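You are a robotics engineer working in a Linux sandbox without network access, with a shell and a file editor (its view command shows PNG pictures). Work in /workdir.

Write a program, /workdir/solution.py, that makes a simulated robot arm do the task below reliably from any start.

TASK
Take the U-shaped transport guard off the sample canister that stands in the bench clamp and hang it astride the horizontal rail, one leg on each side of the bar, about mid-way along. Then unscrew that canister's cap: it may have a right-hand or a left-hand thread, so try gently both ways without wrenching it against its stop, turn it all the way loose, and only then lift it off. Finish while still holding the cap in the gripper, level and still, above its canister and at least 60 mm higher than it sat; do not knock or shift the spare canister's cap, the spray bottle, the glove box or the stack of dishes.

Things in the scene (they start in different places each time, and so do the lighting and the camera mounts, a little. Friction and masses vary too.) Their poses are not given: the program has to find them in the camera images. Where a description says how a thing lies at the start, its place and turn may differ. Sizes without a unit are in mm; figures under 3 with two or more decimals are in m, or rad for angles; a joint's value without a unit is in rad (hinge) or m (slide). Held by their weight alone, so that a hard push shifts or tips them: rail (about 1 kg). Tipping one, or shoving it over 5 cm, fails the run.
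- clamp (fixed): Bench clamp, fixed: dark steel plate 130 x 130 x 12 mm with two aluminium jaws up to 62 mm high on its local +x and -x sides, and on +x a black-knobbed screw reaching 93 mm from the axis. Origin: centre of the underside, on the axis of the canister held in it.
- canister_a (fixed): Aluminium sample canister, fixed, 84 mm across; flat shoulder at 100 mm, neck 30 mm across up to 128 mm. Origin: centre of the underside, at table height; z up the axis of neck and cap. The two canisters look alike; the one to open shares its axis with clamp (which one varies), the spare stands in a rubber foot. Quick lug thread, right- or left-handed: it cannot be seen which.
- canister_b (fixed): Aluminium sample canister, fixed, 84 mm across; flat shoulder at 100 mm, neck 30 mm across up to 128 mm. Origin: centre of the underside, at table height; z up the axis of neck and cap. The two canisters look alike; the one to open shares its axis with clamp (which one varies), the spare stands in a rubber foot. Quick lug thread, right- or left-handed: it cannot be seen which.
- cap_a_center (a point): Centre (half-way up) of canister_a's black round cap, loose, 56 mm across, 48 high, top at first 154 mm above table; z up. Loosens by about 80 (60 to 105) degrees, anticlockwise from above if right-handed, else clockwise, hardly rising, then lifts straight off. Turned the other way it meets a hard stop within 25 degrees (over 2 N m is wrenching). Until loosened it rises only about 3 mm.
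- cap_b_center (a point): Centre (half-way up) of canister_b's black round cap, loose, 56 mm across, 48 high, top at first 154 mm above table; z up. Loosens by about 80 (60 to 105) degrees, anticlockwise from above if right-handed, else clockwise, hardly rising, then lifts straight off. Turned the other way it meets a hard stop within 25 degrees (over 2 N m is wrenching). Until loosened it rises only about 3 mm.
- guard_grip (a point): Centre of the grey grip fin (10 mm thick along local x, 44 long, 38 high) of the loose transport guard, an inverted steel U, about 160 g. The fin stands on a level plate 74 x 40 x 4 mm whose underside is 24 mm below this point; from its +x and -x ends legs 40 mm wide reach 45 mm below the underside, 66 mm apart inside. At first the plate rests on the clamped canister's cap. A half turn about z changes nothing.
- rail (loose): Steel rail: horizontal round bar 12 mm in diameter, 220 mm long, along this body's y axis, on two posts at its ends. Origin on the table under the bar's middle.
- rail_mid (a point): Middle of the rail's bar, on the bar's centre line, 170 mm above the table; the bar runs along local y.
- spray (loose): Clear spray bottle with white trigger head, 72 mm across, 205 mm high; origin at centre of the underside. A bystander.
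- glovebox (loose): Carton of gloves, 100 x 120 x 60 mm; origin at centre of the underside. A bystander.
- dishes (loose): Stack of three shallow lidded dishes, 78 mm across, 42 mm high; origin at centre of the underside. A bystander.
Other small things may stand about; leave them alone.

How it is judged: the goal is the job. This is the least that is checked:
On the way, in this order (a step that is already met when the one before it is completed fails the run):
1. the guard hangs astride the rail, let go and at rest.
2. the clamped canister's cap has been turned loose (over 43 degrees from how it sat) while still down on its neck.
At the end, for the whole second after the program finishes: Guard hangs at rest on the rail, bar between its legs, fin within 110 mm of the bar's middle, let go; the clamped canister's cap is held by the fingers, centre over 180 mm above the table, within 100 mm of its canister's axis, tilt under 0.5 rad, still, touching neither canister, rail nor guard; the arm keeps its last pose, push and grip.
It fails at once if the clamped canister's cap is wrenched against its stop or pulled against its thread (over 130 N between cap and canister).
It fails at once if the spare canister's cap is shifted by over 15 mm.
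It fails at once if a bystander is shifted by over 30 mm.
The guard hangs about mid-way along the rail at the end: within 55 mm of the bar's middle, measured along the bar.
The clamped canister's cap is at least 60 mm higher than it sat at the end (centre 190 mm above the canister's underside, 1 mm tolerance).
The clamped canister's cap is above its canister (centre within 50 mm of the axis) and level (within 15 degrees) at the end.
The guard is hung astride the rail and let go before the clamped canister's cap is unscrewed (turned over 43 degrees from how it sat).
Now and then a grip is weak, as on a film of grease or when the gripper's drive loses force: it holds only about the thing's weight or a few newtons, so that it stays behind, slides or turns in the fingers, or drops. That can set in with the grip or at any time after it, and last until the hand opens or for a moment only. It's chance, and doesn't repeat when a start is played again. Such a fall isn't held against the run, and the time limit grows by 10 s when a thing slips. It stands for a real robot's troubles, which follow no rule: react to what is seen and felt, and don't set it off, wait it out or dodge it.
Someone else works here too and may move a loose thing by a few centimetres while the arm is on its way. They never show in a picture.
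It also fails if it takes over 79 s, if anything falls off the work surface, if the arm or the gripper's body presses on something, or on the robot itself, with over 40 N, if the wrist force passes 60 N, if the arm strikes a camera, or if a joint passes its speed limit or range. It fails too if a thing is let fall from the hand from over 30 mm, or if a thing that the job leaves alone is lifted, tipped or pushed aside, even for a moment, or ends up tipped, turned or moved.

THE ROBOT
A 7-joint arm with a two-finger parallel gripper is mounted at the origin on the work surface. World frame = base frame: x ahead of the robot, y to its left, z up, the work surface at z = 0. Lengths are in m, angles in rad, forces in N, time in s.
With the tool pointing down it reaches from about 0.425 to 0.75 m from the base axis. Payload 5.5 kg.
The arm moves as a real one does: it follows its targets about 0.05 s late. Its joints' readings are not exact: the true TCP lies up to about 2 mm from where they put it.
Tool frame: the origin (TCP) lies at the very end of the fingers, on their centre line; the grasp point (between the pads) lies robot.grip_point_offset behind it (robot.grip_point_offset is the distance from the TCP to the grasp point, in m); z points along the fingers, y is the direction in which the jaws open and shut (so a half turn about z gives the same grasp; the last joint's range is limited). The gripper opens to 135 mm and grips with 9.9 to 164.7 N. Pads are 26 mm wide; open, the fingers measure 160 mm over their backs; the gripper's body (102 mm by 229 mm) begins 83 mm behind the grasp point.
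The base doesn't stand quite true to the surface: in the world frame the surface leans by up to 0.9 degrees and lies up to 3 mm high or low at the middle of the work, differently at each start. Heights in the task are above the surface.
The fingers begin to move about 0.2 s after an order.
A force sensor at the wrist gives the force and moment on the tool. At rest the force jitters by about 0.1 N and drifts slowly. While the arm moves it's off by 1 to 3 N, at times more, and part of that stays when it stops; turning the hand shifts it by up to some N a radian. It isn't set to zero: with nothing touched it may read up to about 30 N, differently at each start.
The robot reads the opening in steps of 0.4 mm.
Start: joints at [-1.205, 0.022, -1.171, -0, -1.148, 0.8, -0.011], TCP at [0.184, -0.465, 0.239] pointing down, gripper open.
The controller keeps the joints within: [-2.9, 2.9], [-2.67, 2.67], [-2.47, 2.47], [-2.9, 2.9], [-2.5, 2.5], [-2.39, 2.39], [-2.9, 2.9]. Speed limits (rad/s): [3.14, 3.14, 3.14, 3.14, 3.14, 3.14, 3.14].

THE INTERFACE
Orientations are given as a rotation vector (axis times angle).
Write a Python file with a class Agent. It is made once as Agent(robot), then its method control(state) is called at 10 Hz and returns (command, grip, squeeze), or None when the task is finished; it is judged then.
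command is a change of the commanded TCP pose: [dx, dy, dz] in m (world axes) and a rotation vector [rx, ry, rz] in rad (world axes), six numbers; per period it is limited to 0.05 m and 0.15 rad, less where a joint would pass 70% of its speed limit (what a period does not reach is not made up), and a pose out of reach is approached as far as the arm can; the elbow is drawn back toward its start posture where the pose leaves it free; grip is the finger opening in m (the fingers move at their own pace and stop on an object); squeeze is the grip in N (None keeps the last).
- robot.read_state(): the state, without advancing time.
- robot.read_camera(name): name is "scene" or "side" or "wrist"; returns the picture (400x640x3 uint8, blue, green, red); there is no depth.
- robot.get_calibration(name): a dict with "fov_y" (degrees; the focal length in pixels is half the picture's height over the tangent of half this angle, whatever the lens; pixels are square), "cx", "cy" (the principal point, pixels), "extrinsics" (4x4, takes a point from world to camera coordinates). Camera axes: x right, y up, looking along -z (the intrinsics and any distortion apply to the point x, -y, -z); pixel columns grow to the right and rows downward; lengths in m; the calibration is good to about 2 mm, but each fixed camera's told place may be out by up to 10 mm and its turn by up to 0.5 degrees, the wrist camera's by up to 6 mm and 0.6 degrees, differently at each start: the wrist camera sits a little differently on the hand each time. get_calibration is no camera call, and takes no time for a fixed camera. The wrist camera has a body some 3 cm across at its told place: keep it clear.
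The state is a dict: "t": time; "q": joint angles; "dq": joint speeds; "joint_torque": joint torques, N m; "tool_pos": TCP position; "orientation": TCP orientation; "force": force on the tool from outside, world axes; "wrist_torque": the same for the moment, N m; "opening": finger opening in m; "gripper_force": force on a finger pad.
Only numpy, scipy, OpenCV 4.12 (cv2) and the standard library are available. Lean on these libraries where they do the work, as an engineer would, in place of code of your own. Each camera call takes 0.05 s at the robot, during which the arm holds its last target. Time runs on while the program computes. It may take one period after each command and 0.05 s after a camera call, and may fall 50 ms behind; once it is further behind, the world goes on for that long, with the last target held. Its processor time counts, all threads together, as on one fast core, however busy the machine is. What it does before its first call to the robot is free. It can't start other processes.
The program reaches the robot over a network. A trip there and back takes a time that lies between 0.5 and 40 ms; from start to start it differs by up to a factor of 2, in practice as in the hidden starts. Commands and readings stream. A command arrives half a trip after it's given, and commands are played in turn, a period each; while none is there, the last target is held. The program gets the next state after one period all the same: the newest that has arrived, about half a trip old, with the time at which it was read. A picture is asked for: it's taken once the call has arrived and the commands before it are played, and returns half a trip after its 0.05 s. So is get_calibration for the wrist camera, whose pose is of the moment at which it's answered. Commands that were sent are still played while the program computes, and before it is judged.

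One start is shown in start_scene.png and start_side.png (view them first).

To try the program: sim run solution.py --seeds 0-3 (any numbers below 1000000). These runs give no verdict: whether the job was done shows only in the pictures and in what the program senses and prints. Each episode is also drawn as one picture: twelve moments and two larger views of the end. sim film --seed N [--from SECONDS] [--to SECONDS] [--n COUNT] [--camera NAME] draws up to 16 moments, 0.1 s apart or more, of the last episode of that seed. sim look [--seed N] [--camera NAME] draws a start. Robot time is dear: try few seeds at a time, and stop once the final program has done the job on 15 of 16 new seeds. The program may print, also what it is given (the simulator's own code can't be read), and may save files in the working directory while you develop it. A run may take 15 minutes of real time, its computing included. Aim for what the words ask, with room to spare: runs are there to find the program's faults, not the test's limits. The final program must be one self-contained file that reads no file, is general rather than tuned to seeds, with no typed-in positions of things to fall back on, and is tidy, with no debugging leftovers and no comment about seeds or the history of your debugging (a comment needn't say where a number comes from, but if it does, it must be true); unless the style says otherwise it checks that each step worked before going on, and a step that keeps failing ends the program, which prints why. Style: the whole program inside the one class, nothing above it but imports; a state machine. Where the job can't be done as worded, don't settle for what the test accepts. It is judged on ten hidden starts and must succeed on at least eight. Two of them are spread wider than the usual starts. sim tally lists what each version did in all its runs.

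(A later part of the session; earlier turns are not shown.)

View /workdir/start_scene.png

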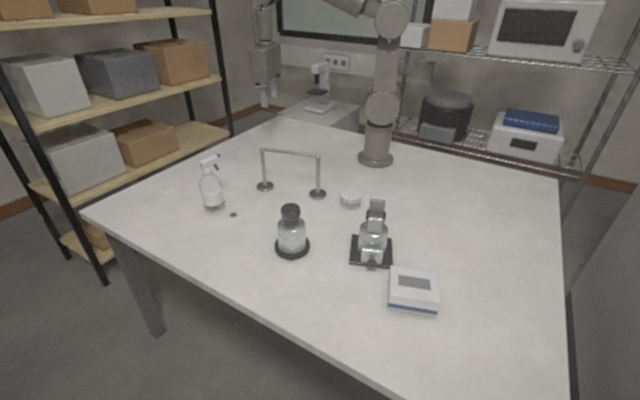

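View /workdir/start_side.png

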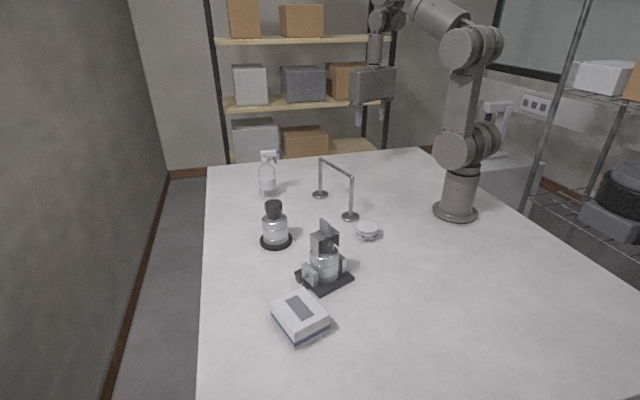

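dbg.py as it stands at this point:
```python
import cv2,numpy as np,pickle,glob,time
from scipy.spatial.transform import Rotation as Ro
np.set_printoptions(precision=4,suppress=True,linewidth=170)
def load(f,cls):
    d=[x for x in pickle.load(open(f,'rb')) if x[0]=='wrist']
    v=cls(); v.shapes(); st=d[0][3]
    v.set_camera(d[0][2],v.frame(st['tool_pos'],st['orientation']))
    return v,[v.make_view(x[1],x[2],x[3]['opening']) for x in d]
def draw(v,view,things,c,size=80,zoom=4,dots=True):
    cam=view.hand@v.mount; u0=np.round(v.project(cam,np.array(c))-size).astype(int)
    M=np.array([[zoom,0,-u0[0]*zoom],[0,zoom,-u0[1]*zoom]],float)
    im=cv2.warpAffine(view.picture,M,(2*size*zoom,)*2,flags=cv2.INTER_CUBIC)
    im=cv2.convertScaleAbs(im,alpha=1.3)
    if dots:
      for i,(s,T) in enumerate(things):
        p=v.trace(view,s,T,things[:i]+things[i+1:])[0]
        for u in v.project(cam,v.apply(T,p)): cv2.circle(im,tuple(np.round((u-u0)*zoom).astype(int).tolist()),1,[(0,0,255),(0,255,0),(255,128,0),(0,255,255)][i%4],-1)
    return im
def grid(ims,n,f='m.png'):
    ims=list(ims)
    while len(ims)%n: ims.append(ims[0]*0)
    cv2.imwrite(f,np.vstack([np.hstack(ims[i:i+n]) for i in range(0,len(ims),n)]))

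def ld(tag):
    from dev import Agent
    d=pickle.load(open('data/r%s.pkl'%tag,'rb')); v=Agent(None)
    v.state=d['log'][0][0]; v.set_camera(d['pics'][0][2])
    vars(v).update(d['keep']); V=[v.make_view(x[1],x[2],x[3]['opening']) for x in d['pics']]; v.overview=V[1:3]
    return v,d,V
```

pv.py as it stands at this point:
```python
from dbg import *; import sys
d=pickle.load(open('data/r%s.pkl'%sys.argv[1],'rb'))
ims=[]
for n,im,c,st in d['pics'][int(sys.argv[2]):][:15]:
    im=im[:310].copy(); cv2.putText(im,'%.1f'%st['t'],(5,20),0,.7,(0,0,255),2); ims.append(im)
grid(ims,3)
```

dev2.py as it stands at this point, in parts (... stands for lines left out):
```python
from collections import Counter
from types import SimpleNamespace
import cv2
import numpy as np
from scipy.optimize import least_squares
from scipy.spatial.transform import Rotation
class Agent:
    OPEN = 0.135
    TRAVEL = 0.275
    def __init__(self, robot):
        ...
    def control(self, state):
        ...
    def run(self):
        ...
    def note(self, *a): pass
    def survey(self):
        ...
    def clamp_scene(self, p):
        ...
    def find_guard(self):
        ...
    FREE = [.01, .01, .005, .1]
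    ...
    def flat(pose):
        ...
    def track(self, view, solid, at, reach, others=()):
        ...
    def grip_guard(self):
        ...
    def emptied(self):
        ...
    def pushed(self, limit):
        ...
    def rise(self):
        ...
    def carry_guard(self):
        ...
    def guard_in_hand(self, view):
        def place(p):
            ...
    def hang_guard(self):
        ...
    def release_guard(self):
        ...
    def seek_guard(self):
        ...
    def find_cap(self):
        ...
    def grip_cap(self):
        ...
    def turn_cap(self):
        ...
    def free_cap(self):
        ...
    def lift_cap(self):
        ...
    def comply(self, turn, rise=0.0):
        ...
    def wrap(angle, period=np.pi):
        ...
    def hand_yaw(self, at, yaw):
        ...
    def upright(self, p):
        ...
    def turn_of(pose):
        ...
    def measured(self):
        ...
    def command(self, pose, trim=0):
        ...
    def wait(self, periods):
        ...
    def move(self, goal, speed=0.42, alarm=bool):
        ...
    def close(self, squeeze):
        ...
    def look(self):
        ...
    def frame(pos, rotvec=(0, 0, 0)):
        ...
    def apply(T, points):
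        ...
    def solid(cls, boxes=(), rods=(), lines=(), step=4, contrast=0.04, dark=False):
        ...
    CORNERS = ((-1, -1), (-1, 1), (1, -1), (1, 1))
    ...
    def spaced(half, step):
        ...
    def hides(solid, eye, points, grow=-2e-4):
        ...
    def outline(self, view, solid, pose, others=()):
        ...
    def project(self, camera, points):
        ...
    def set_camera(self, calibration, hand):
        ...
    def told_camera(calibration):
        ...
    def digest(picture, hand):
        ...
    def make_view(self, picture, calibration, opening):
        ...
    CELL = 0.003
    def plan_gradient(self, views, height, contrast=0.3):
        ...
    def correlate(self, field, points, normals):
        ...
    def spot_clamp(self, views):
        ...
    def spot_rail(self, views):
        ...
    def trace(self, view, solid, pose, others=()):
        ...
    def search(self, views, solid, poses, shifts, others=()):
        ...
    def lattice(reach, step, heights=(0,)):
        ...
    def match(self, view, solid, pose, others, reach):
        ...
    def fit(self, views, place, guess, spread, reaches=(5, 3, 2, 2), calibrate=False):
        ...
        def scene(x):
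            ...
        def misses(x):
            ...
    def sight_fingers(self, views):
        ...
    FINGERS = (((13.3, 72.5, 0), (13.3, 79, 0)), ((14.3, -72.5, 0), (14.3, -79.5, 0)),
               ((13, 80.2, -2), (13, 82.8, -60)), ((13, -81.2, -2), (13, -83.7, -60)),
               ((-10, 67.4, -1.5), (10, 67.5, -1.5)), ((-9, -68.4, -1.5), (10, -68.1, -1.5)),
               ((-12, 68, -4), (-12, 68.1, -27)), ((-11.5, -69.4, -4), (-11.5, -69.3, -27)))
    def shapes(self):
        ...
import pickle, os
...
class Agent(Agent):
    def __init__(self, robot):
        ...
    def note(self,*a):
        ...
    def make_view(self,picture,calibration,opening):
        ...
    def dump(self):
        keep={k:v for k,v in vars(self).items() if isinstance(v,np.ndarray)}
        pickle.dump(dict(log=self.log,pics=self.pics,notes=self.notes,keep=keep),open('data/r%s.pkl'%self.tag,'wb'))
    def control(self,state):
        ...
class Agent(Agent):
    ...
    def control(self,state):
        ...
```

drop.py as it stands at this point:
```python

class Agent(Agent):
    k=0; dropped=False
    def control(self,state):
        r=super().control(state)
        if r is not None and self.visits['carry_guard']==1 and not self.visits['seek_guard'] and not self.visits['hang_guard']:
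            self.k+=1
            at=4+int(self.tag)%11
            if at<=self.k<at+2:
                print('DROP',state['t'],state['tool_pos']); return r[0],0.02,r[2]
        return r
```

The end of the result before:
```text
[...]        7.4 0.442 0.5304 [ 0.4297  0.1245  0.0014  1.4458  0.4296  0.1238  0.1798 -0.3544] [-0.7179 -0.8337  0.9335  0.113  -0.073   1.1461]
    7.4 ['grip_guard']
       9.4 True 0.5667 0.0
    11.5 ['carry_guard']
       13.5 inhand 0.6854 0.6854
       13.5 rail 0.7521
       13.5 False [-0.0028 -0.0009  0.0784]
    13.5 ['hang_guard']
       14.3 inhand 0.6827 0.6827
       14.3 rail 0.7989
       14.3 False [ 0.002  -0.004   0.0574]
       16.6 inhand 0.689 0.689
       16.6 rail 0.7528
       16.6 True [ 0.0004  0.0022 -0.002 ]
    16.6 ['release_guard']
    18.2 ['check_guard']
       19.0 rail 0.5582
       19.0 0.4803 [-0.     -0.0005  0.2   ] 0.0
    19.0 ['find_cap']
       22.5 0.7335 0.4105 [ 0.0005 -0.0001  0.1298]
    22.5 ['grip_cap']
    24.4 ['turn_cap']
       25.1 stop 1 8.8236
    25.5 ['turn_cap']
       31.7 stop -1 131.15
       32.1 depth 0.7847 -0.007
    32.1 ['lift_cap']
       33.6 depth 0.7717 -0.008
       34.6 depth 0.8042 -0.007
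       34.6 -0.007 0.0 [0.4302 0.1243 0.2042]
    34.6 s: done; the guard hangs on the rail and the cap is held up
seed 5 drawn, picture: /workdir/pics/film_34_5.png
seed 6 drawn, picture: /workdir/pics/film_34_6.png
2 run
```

```bash
cd /workdir; cat > pk.py <<'E'
from dbg import *; import sys
for tag in sys.argv[1:]:
    d=pickle.load(open('data/r%s.pkl'%tag,'rb')); L=d['log']; F=np.array([l[0]['force'] for l in L]); F-=np.median(F,0); n=np.linalg.norm(F,axis=1)
    T=np.array([l[0]['wrist_torque'][2] for l in L]); dT=np.abs(T[3:]-T[:-3])
    print(tag,[(round(L[i][0]['t'],1),F[i].round().tolist()) for i in range(1,len(L)-1) if n[i]>11 and n[i]>=n[max(0,i-4):i+5].max()],'Tz %.2f'%dT.max())
E
python3 pk.py 16583 39115
sed -i "s/r\[0\],0.02,r\[2\]/r[0],0.02,r[2]/" drop.py; cat dev.py drop.py > dev2.py; sim run dev2.py --seeds 9-12 | grep -vE "inhand|rail 0|depth"
```

```text
16583 [(29.1, [1.0, 0.0, 24.0]), (31.2, [0.0, -1.0, 14.0]), (31.9, [1.0, -1.0, 14.0]), (32.6, [1.0, -1.0, 14.0]), (33.2, [0.0, 0.0, 17.0])] Tz 0.53
39115 [(16.9, [-2.0, 0.0, 12.0]), (31.6, [-3.0, 7.0, 21.0])] Tz 0.72
seed 9: ran (84.08 s, 4.45 s of it while the program computed)
  peaks (forces smoothed over 0.04 s; joint_speed as a share of its limit): {'wrist_N': 26.12, 'joint_speed': 0.43}; upsets: ['rail was moved 22 mm at 24.4 s']
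  printed:
    tag 39818
    0.0 ['survey']
       4.0 0.8984 0.5984 0.4575 [ 0.4753 -0.2369  0.002   0.2812] [0.5873 0.2502 0.0018 0.2545]
    4.0 ['find_guard']
       8.3 0.4373 0.4957 [ 0.4754 -0.2353  0.0018  0.2824  0.4801 -0.2387  0.1791  0.4088] [-1.1435 -0.8073  0.3232 -0.9665  0.4828  0.4735]
    8.3 ['grip_guard']
       10.3 True 0.4954 0.0
    12.5 ['carry_guard']
    DROP 13.7167 [ 0.5782 -0.0499  0.2751]
    DROP 13.8167 [ 0.586  -0.0201  0.2744]
    14.3 s: the guard fell on the way -> seek_guard
    14.3 ['seek_guard']
       18.0 [np.float64(0.39775173361689947), np.float64(0.4218657796404604), np.float64(0.15936251368871396)] [0.689  0.139  0.0725]
       21.7 0.3459 0.397 [ 0.0007 -0.0007 -0.0028 -0.0084  0.0088 -0.0405] [[ 0.3472 -0.9377  0.009   0.6882]
     [ 0.9377  0.3473  0.0082  0.1398]
     [-0.0108  0.0056  0.9999  0.0696]
     [ 0.      0.      0.      1.    ]]
       21.7 obst [ 0.647 -0.08 ] [0.365 0.031]
       21.7 2 namespace(hand=array([[ 0.   ,  1.   ,  0.   ,  0.   ],
           [ 1.   ,  0.   , -0.   , -0.   ],
           [-0.   ,  0.   , -1.   , -0.013],
           [ 0.   ,  0.   ,  0.   ,  1.   ]]), flip=1, width=0.01, opening=0.045, hangable=True)
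    21.7 ['grip_guard']
       26.7 True 0.4428 0.0014
    28.9 ['carry_guard']
       30.4 False [0.0173 0.0034 0.0778]
    30.4 ['hang_guard']
       31.3 False [-0.0002  0.0023  0.0583]
       33.0 True [0.0003 0.0007 0.0042]
    33.0 ['release_guard']
    34.5 ['check_guard']
       35.3 0.445 [ 0.    -0.002  0.2  ] 0.0
    35.3 ['find_cap']
       38.6 0.6851 0.3221 [0.0002 0.0005 0.1297]
    38.6 ['grip_cap']
    40.6 ['turn_cap']
       41.6 stop 1 12.6051
    42.0 ['turn_cap']
       48.2 stop -1 131.15
    48.6 ['lift_cap']
       50.9 -0.013 0.042 [ 0.4762 -0.2343  0.2055]
    50.9 s: the cap is sliding in the fingers -> reseat_cap
    50.9 ['reseat_cap']
    53.9 ['grip_cap']
    54.8 ['lift_cap']
       57.2 -0.012 0.041 [ 0.476  -0.2351  0.2071]
    57.2 s: the cap is sliding in the fingers -> reseat_cap
    57.2 ['reseat_cap']
    60.2 ['grip_cap']
    61.1 ['lift_cap']
    61.6 s: the grip on the cap has gone weak -> reseat_cap
    61.6 ['reseat_cap']
    62.2 ['grip_cap']
    63.1 ['lift_cap']
       65.6 -0.011 0.04 [ 0.4758 -0.2355  0.2071]
    65.6 s: the cap is sliding in the fingers -> reseat_cap
    65.6 ['reseat_cap']
    68.6 ['grip_cap']
    69.5 ['lift_cap']
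       71.9 -0.012 0.041 [ 0.4755 -0.2356  0.2059]
    71.9 s: the cap is sliding in the fingers -> reseat_cap
    71.9 ['reseat_cap']
    75.0 s: the cap is not down on its neck -> find_cap
    75.0 ['find_cap']
       78.0 0.6535 0.3288 [-0.      0.0009  0.1297]
    78.0 ['grip_cap']
    80.0 ['lift_cap']
       82.7 -0.012 -0.001 [ 0.4757 -0.2347  0.2058]
    82.7 s: done; the guard hangs on the rail and the cap is held up
seed 10: stopped at 71.49 s: the arm or the gripper's body pressed on something with over 40 N (arm forearm on table_c0) (71.49 s, 5.08 s of it while the program computed)
  peaks (forces smoothed over 0.04 s; joint_speed as a share of its limit): {'wrist_N': 15.08, 'joint_speed': 0.72}
  printed:
    tag 26983
    0.0 ['survey']
       4.0 0.7479 0.5585 0.5153 [0.4908 0.2353 0.0016 1.2245] [ 0.5872 -0.1545  0.0002  0.2053]
    4.0 ['find_guard']
       7.0 0.4971 0.5118 [ 0.4909  0.2342  0.0013  1.2222  0.4923  0.2364  0.1784 -0.6612] [ 0.7953 -1.2431 -1.0221 -0.3927 -0.2144  1.2684]
    7.0 ['grip_guard']
       9.1 True 0.5593 0.0
    11.3 ['carry_guard']
    DROP 11.6083 [0.5008 0.2229 0.2798]
    DROP 11.7083 [0.5088 0.2097 0.2792]
    12.2 s: the guard fell on the way -> seek_guard
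    12.2 ['seek_guard']
       16.1 [np.float64(0.47847045347020245), np.float64(0.2605726931822181), np.float64(0.262470793680496)] [0.5094 0.0979 0.0222]
       19.6 0.488 0.4729 [-0.0005  0.0004 -0.0008  0.0693  0.0029  0.0493] [[-0.9882  0.0046 -0.1532  0.5089]
     [-0.1532 -0.0691  0.9858  0.0997]
     [-0.0061  0.9976  0.069   0.0263]
     [ 0.      0.      0.      1.    ]]
       19.6 obst [0.671 0.094] [0.377 0.037]
       19.6 7 namespace(hand=array([[ 0.   , -1.   ,  0.   ,  0.   ],
           [-0.   ,  0.   , -1.   , -0.009],
           [ 1.   ,  0.   , -0.   , -0.001],
           [ 0.   ,  0.   ,  0.   ,  1.   ]]), flip=-1, width=0.01, opening=0.045, hangable=False)
    19.6 ['grip_guard']
       25.9 True 0.7076 0.0014
    28.4 ['shift_guard']
    35.5 ['grip_guard']
       40.4 True 0.6848 0.0092
    42.9 ['carry_guard']
    46.0 ['hang_guard']
    49.9 s: the rail is not where it was -> carry_guard
    49.9 ['carry_guard']
       53.1 False [-0.013  -0.0465  0.0576]
    53.1 ['hang_guard']
       54.2 False [ 0.0218 -0.004   0.0362]
       61.5 resync [ 0.0582  0.025  -0.0051  0.3351 -0.1325  0.0863]
    64.2 s: the rail is not where it was -> carry_guard
    64.2 ['carry_guard']
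       70.5 resync [ 0.0456  0.3641  0.0587 -0.4495  0.5409 -0.6566]
seed 11: stopped at 89.00 s: out of time (89.0 s, 6.38 s of it while the program computed)
  peaks (forces smoothed over 0.04 s; joint_speed as a share of its limit): {'wrist_N': 12.83, 'joint_speed': 0.44}
  printed:
    tag 60549
    0.0 ['survey']
       4.0 0.8139 0.5895 0.409 [ 0.4616  0.2479 -0.0011  1.1073] [ 0.4308 -0.1963 -0.0005 -0.213 ]
    4.0 ['find_guard']
       6.7 0.41 0.5349 [ 0.4627  0.2457 -0.0054  1.1054  0.4607  0.242   0.171  -0.7292] [-0.3651 -1.6123 -0.936  -0.3299 -1.8002  0.0748]
    6.7 ['grip_guard']
       8.8 True 0.5699 0.001
    11.0 ['carry_guard']
    DROP 11.8417 [0.4931 0.113  0.2752]
    DROP 11.9417 [0.4961 0.082  0.274 ]
    12.4 s: the guard fell on the way -> seek_guard
    12.4 ['seek_guard']
       16.2 [np.float64(0.3960778600916236), np.float64(0.24705825705902276), np.float64(0.39268302679436873)] [ 0.4443 -0.0798  0.0184]
       20.1 0.4277 0.4529 [-0.0014 -0.0017  0.0021 -0.0668 -0.0166 -0.0511] [[ 0.966  -0.0149 -0.2581  0.4439]
     [-0.2566  0.0671 -0.9642 -0.0822]
     [ 0.0317  0.9976  0.061   0.0256]
     [ 0.      0.      0.      1.    ]]
       20.1 obst [0.704 0.031] [ 0.353 -0.059]
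       20.1 10 namespace(hand=array([[ 0.    , -1.    ,  0.    , -0.035 ],
           [ 0.342 ,  0.    , -0.9397,  0.    ],
           [ 0.9397,  0.    ,  0.342 , -0.05  ],
           [ 0.    ,  0.    ,  0.    ,  1.    ]]), flip=-1, width=0.004, opening=0.03, hangable=False)
    20.1 ['grip_guard']
       26.3 True 0.5406 0.002
    28.7 ['shift_guard']
    36.6 ['grip_guard']
       42.2 True 0.502 0.0054
    44.7 ['carry_guard']
    47.5 ['hang_guard']
    51.9 s: the rail is not where it was -> carry_guard
    51.9 ['carry_guard']
       55.0 False [ 0.0229 -0.0212  0.0776]
    55.0 ['hang_guard']
       55.8 False [-0.0271  0.0138  0.0587]
       56.7 False [ 0.0194 -0.0118  0.0601]
       57.2 False [-0.018  -0.0204  0.0569]
    63.9 s: the rail is not where it was -> carry_guard
    63.9 ['carry_guard']
    67.3 ['hang_guard']
    72.2 s: the rail is not where it was -> carry_guard
    72.2 ['carry_guard']
    75.6 ['hang_guard']
    80.5 s: the rail is not where it was -> carry_guard
    80.5 ['carry_guard']
    83.9 ['hang_guard']
    88.9 s: the rail is not where it was -> carry_guard
    88.9 s: carry_guard keeps failing (the rail is not where it was) -> failed
    88.9 ['carry_guard']
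seed 12: ran (23.21 s, 4.0 s of it while the program computed)
  peaks (forces smoothed over 0.04 s; joint_speed as a share of its limit): {'wrist_N': 4.53, 'joint_speed': 0.42}
  printed:
    tag 34095
    0.0 ['survey']
       4.0 0.9111 0.6248 0.4542 [ 0.4286 -0.1201 -0.0001  1.2463] [ 0.4766  0.3173 -0.001  -0.2243]
    4.0 ['find_guard']
       8.7 0.4967 0.5397 [ 0.4282 -0.1188 -0.0013  1.2533  0.4249 -0.1209  0.1781 -0.1234] [-0.4419 -0.3497  0.9466 -0.237   0.9202  0.3784]
    8.7 ['grip_guard']
       10.7 True 0.6359 0.0
    12.9 ['carry_guard']
    DROP 13.7833 [ 0.4542 -0.068   0.2774]
    DROP 13.8833 [ 0.4605 -0.0552  0.2768]
    14.4 s: the guard fell on the way -> seek_guard
    14.4 ['seek_guard']
       17.5 [np.float64(0.5142783913650141), np.float64(0.250557721312164), np.float64(0.2037341282928725)] [ 0.4988 -0.0512  0.0196]
       21.2 0.5367 0.5252 [ 0.0016  0.0008  0.0003 -0.1021  0.0205  0.0386] [[ 0.3702  0.0185  0.9288  0.4989]
     [ 0.9234  0.1023 -0.37   -0.0518]
     [-0.1018  0.9946  0.0208  0.0249]
     [ 0.      0.      0.      1.    ]]
       21.2 obst [0.701 0.013] [0.53  0.064]
    21.2 s: the fallen guard lies where the hand cannot take it safely -> failed
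seed 9 drawn, picture: /workdir/pics/film_38_9.png
seed 10 drawn, picture: /workdir/pics/film_38_10.png
seed 11 drawn, picture: /workdir/pics/film_38_11.png
seed 12 drawn, picture: /workdir/pics/film_38_12.png
4 run
```

View /workdir/pics/film_38_10.png

```bash
cd /workdir; python3 pv.py 60549 8; python3 - <<'E'
from dbg import *
d=pickle.load(open('data/r60549.pkl','rb'))
for st,p,g in d['log'][180:700:10]: print('%.1f'%st['t'],p.round(2),st['q'].round(2))
E
ls data/r26983*
```

View /workdir/m.png

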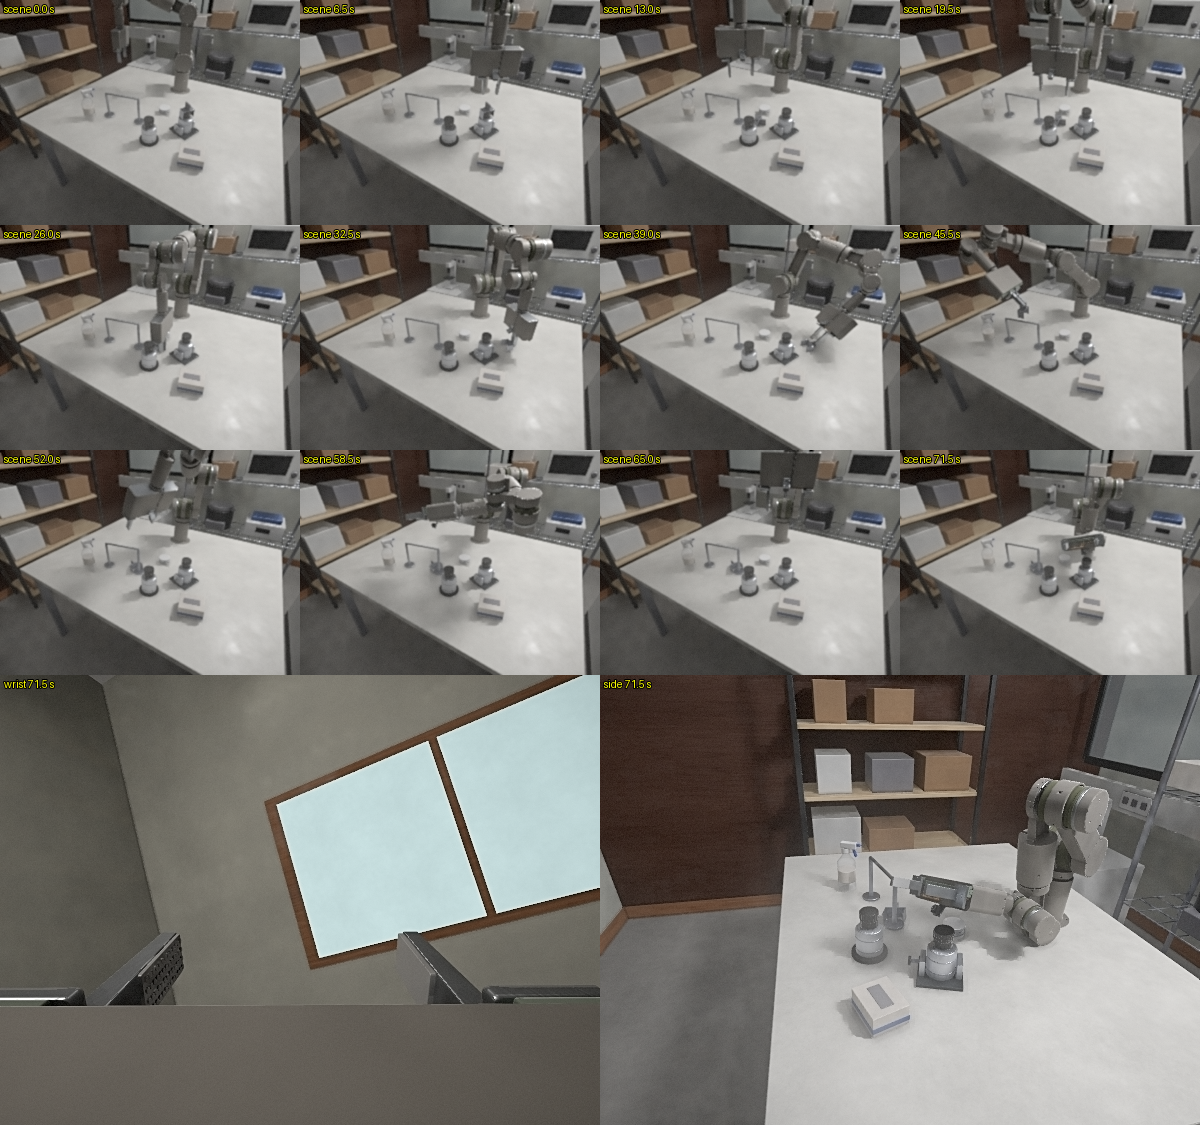

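```text
22.6 [ 0.42 -0.02  0.28  4.44 -0.41  0.03] [ 0.39 -0.02 -1.22 -0.41 -1.22  0.92 -1.11]
23.6 [ 0.42 -0.02  0.14  4.44 -0.41  0.03] [ 0.38 -0.04 -1.46 -0.37 -1.21  0.73 -1.03]
24.6 [ 0.42 -0.02  0.06  4.44 -0.41  0.03] [ 0.37  0.   -1.65 -0.35 -1.14  0.57 -0.95]
25.6 [ 0.42 -0.02  0.03  4.44 -0.41  0.03] [ 0.37  0.03 -1.68 -0.35 -1.12  0.53 -0.93]
26.7 [ 0.42 -0.02  0.02  4.44 -0.41  0.03] [ 0.37  0.04 -1.7  -0.35 -1.11  0.51 -0.92]
27.7 [ 0.42 -0.02  0.17  4.44 -0.41  0.03] [ 0.37 -0.03 -1.52 -0.36 -1.2   0.66 -1.  ]
28.7 [ 0.42 -0.03  0.28  4.43 -0.41  0.03] [ 0.39 -0.02 -1.21 -0.41 -1.24  0.9  -1.11]
29.7 [ 0.34 -0.28  0.28  3.92 -0.37  0.01] [-0.15 -0.02 -1.19 -0.39 -1.24  0.89 -1.21]
30.7 [ 0.26 -0.36  0.27  3.71 -0.35  0.  ] [-0.56 -0.01 -1.18 -0.37 -1.23  0.87 -1.3 ]
31.7 [ 0.26 -0.36  0.06  3.71 -0.35  0.  ] [-0.57 -0.02 -1.57 -0.32 -1.16  0.56 -1.17]
32.7 [ 0.26 -0.36  0.03  3.71 -0.35  0.  ] [-0.58  0.02 -1.67 -0.32 -1.12  0.49 -1.13]
33.7 [ 0.26 -0.36  0.02  3.71 -0.35  0.  ] [-0.58  0.03 -1.68 -0.32 -1.1   0.48 -1.13]
34.7 [ 0.26 -0.36  0.08  3.71 -0.35  0.  ] [-0.58  0.01 -1.66 -0.32 -1.12  0.5  -1.14]
35.8 [ 0.26 -0.36  0.2   3.71 -0.35  0.  ] [-0.57 -0.04 -1.45 -0.33 -1.19  0.67 -1.22]
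36.8 [ 0.26 -0.37  0.28  3.71 -0.26  0.  ] [-0.58 -0.02 -1.19 -0.35 -1.22  0.88 -1.31]
37.8 [ 0.24 -0.41  0.28  3.71  0.55  0.  ] [-1.49  0.05 -1.13  0.44 -1.21  0.92 -1.86]
38.8 [ 0.24 -0.42  0.25  3.71  0.7   0.  ] [-1.7   0.21 -1.12  0.66 -1.19  1.01 -1.99]
39.8 [ 0.24 -0.42  0.08  3.71  0.7   0.  ] [-1.67  0.28 -1.4   0.56 -1.12  0.77 -2.18]
40.8 [ 0.24 -0.42  0.05  3.71  0.7   0.  ] [-1.67  0.33 -1.44  0.55 -1.09  0.72 -2.23]
41.8 [ 0.24 -0.42  0.02  3.71  0.7   0.  ] [-1.67  0.37 -1.47  0.54 -1.07  0.69 -2.26]
42.9 [ 0.24 -0.42  0.02  3.71  0.7   0.  ] [-1.67  0.37 -1.47  0.54 -1.07  0.68 -2.26]
43.9 [ 0.24 -0.42  0.22  3.71  0.7   0.  ] [-1.68  0.23 -1.27  0.59 -1.18  0.87 -2.09]
44.9 [ 0.25 -0.41  0.28  3.74  0.64  0.  ] [-1.69  0.21 -1.1   0.66 -1.2   1.01 -1.97]
45.9 [ 0.35 -0.32  0.28  4.1  -0.09  0.  ] [-0.88  0.   -1.09  0.07 -1.19  0.87 -1.74]
46.9 [ 0.43 -0.21  0.27  4.47 -0.81  0.  ] [ 0.23  0.04 -1.36 -0.71 -1.22  0.81 -1.28]
48.0 [ 0.44 -0.2   0.29  4.3  -0.77  0.  ] [ 0.31  0.16 -1.3  -0.77 -1.22  0.89 -1.21]
49.0 [ 0.5  -0.2   0.38  3.33 -0.28  0.  ] [-0.19  0.58 -0.36 -0.32 -0.97  1.53 -0.76]
50.0 [ 0.53 -0.19  0.43  2.79  0.    0.  ] [-0.36  0.41 -0.39 -0.01 -0.92  1.43 -0.02]
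51.0 [0.56 0.06 0.43 3.25 0.   0.  ] [-0.02  0.38 -0.44 -0.   -0.88  1.44 -0.01]
52.8 [ 0.53  0.18  0.43  3.52 -0.02  0.  ] [ 0.34  0.37 -0.45  0.   -0.86  1.46 -0.01]
53.8 [ 0.51 -0.07  0.34  4.1  -0.53  0.  ] [ 0.21  0.5  -0.56 -0.36 -0.84  1.57 -0.87]
54.8 [ 0.43 -0.21  0.27  4.49 -0.87  0.  ] [ 0.35  0.05 -1.47 -0.79 -1.09  0.95 -1.22]
55.8 [ 0.41 -0.19  0.25  4.73 -0.87  0.  ] [ 0.52 -0.23 -1.77 -0.82 -1.22  0.73 -1.28]
57.0 [ 0.41 -0.2   0.26  4.68 -0.87  0.  ] [ 0.44 -0.09 -1.64 -0.8  -1.21  0.76 -1.24]
58.2 [ 0.44 -0.19  0.25  4.45 -1.4  -0.  ] [ 0.54  0.44 -1.49 -1.   -1.19  0.97 -0.94]
59.3 [ 0.44 -0.19  0.28  4.4  -1.35 -0.  ] [ 0.53  0.48 -1.41 -1.05 -1.21  1.02 -0.99]
60.3 [ 0.47 -0.19  0.34  3.75 -0.81 -0.  ] [ 0.16  0.73 -0.56 -0.84 -1.01  1.49 -1.11]
61.3 [ 0.52 -0.19  0.41  2.98 -0.15 -0.  ] [-0.31  0.68 -0.12 -0.11 -0.83  1.75 -0.33]
62.3 [ 0.53 -0.17  0.43  2.83  0.    0.  ] [-0.36  0.4  -0.39 -0.   -0.93  1.42 -0.01]
63.3 [0.54 0.15 0.43 3.42 0.   0.  ] [ 0.18  0.38 -0.43 -0.   -0.88  1.44 -0.01]
65.0 [ 0.53  0.15  0.41  3.6  -0.15 -0.  ] [ 0.31  0.44 -0.4  -0.   -0.82  1.55 -0.1 ]
66.0 [ 0.5  -0.07  0.33  4.14 -0.9  -0.  ] [ 0.33  0.67 -0.57 -0.65 -0.68  1.8  -0.97]
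67.0 [ 0.44 -0.19  0.27  4.49 -1.4  -0.  ] [ 0.52  0.38 -1.56 -1.03 -0.98  1.19 -0.97]
68.1 [ 0.45 -0.19  0.3   4.17 -1.14 -0.  ] [ 0.4   0.47 -1.24 -0.98 -1.04  1.21 -1.05]
69.1 [ 0.5  -0.19  0.38  3.34 -0.45 -0.  ] [-0.11  0.8  -0.19 -0.49 -0.77  1.84 -0.82]
70.1 [ 0.53 -0.19  0.43  2.8  -0.   -0.  ] [-0.36  0.44 -0.36 -0.01 -0.91  1.47 -0.05]
71.1 [ 0.56 -0.02  0.43  3.11  0.    0.  ] [-0.16  0.38 -0.43 -0.   -0.88  1.44 -0.01]
72.1 [0.53 0.19 0.43 3.49 0.   0.  ] [ 0.34  0.37 -0.45  0.   -0.86  1.46 -0.01]
73.8 [ 0.53  0.04  0.37  3.84 -0.49 -0.  ] [ 0.27  0.68 -0.26 -0.21 -0.66  1.88 -0.5 ]
74.8 [ 0.46 -0.16  0.29  4.39 -1.25 -0.  ] [ 0.44  0.47 -1.18 -0.92 -0.86  1.42 -1.06]
75.9 [ 0.44 -0.19  0.27  4.44 -1.35 -0.  ] [ 0.53  0.38 -1.56 -1.04 -1.04  1.13 -0.96]
76.9 [ 0.47 -0.19  0.34  3.77 -0.81 -0.  ] [ 0.16  0.66 -0.68 -0.81 -0.95  1.49 -1.08]
data/r26983.pkl
```

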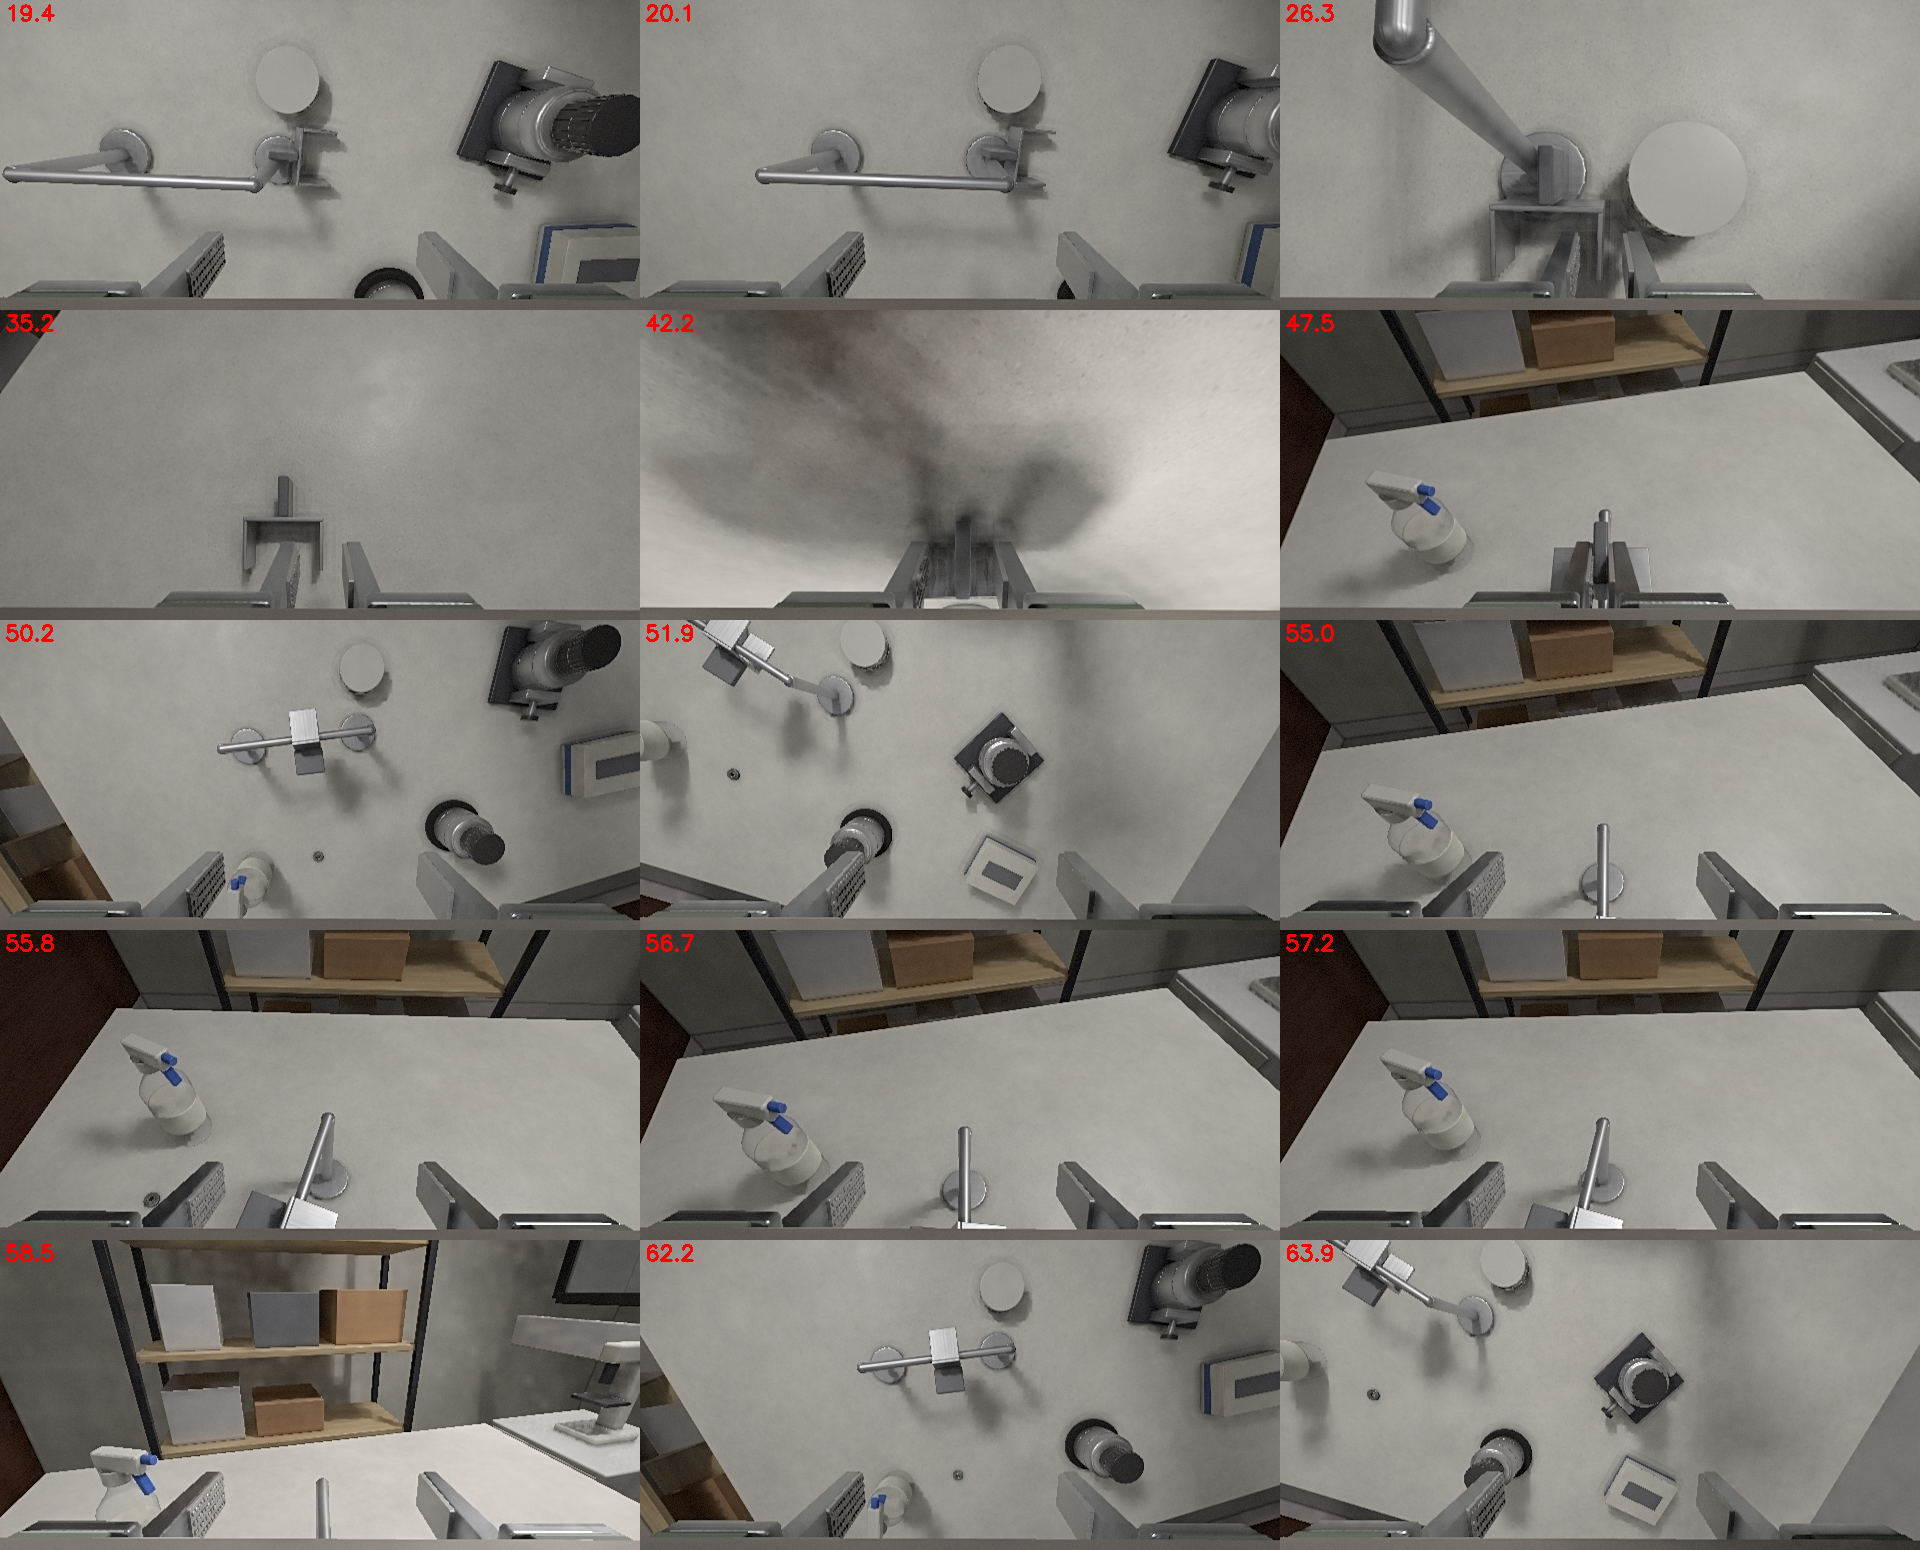

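```bash
cd /workdir; cat > t9.py <<'E'
from dbg import *
np.set_printoptions(precision=0,linewidth=220)
o=[]
zs=np.arange(-0.02,0.03,0.002); print(zs*1e3)
for tag in '10778 03103 36785 92915 16583 39115 21798 02155 39818'.split():
    v,d,V=ld(tag)
    for w in V[-2:] if tag!='39818' else V[-8:-5]+V[-3:]:
        print(tag,np.array([100*v.search([w],v.cap,[w.hand],np.array([z*w.hand[:3,2]]))[0] for z in zs]).astype(int))
    if tag=='39818': o=[draw(v,w,[(v.cap,w.hand@v.frame([0,0,-.008]))],w.hand[:3,3],size=60,zoom=4) for w in V[-8:-5]]
v,d,V=ld('34095'); im=V[-1].picture.copy()
for u in v.project(V[-1].hand@v.mount,v.obstacles[::2]): cv2.circle(im,tuple(np.int32(u).tolist()),0,(0,200,0))
o.append(cv2.resize(im[:300,170:470],(480,480)))
grid(o,4)
E
python3 t9.py
```

View /workdir/m.png

```text
[-20. -18. -16. -14. -12. -10.  -8.  -6.  -4.  -2.  -0.   2.   4.   6.   8.  10.  12.  14.  16.  18.  20.  22.  24.  26.  28.]
10778 [20 29 54 68 64 48 22  3 14 16 14 13 15 19 17 14 11 10 10  9  6  8 11 17 25]
10778 [21 28 53 64 60 43 14 -4  7 10  7  0  0  0 -6 -4  1  8 13 13 16 18 24 35 47]
03103 [22 28 32 46 46 31 19  7 12 15  5  0  6  4  2  7  7 11 11 11  9  8 11 10  8]
03103 [10 19 35 45 45 32 15  1 12 13  7  4 -1 -2 -1  0  4  7  4 -1  0  0  3 14 23]
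36785 [30 38 44 40 39 32  9 -3 -2  6  3  0  5  3  4  1  5  8  9 14  9  7 18 25 30]
36785 [32 41 49 46 33 27 10  5 11 18 17  8 11 10  7  2 10  7 -4 -4 -5 -2  8 22 30]
92915 [32 36 56 69 67 59 39 26 19 14  6 -2 -1  3  7  6 10 16 10  9  6  8 11 19 25]
92915 [ 30  42  56  67  67  53  31  20  17  12  10  -4 -12 -15 -13 -13 -10  -5  -8   0   0   2   6  16  25]
16583 [14 21 33 41 47 45 46 38 16 11  8  7  0 -5 -2  0  2  4  8  7  5  3  4  8 18]
16583 [ 14  21  40  48  45  52  53  36  21  18  18  13   5  -1  -4  -2  -7 -12 -12 -11  -7  -6  -3   8  22]
39115 [12  6  8 18 36 68 77 69 48 19 17 15  6  0  0  2  3  7  8  4  0 -1 -2  0  1]
39115 [ 5  7  7 19 46 78 78 72 43 19 24 27  7  0 -1 -4 -9  0 10 12  5  1  0 13 20]
21798 [23 22 32 39 64 70 65 47 27 16 23 24  9  6  5  2  4  5  0  0 -1 -1  0  0 10]
21798 [20 18 29 33 57 62 59 37 17 11  6  3 -8 -7 -6 -6  0  3  6  4  2  5 10 24 39]
02155 [13 21 27 45 58 63 59 35  6  6 19 17 15 16 15 13 10 15 20 10  8  9 10  9 19]
02155 [22 24 32 60 79 80 71 43 19 16 21 14  2 -2 -5 -4 -3  6 12  5 -1  0 -1  2 20]
39818 [14 18 29 33 38 29 24 25 17 13 11  8 13 16 18 16 17 16 17 18 18 19 17 16 22]
39818 [20 30 41 48 50 40 30 21 10  8  4 -2 -5  0 -1  3  6  1  2  8  8  4  6 18 25]
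39818 [ 9 19 33 36 32 25 19 13  7 -1  4  3  4  8  4  5  0  3  9 11  9 11 10 27 45]
39818 [10 13 27 32 40 36 29 15  8 14 17  6  8  6 12 18 18 17 20 22 21 26 25 20 32]
39818 [17 23 32 35 41 38 26 12  7 10  5  0  5  4  0  0 -1  1  6  6 10 10  9 14 20]
39818 [ 9 18 28 37 42 39 22 14  7 15 21 15  8  7  2  6  8 10  5 -1 -2 -1  3 11 15]
```

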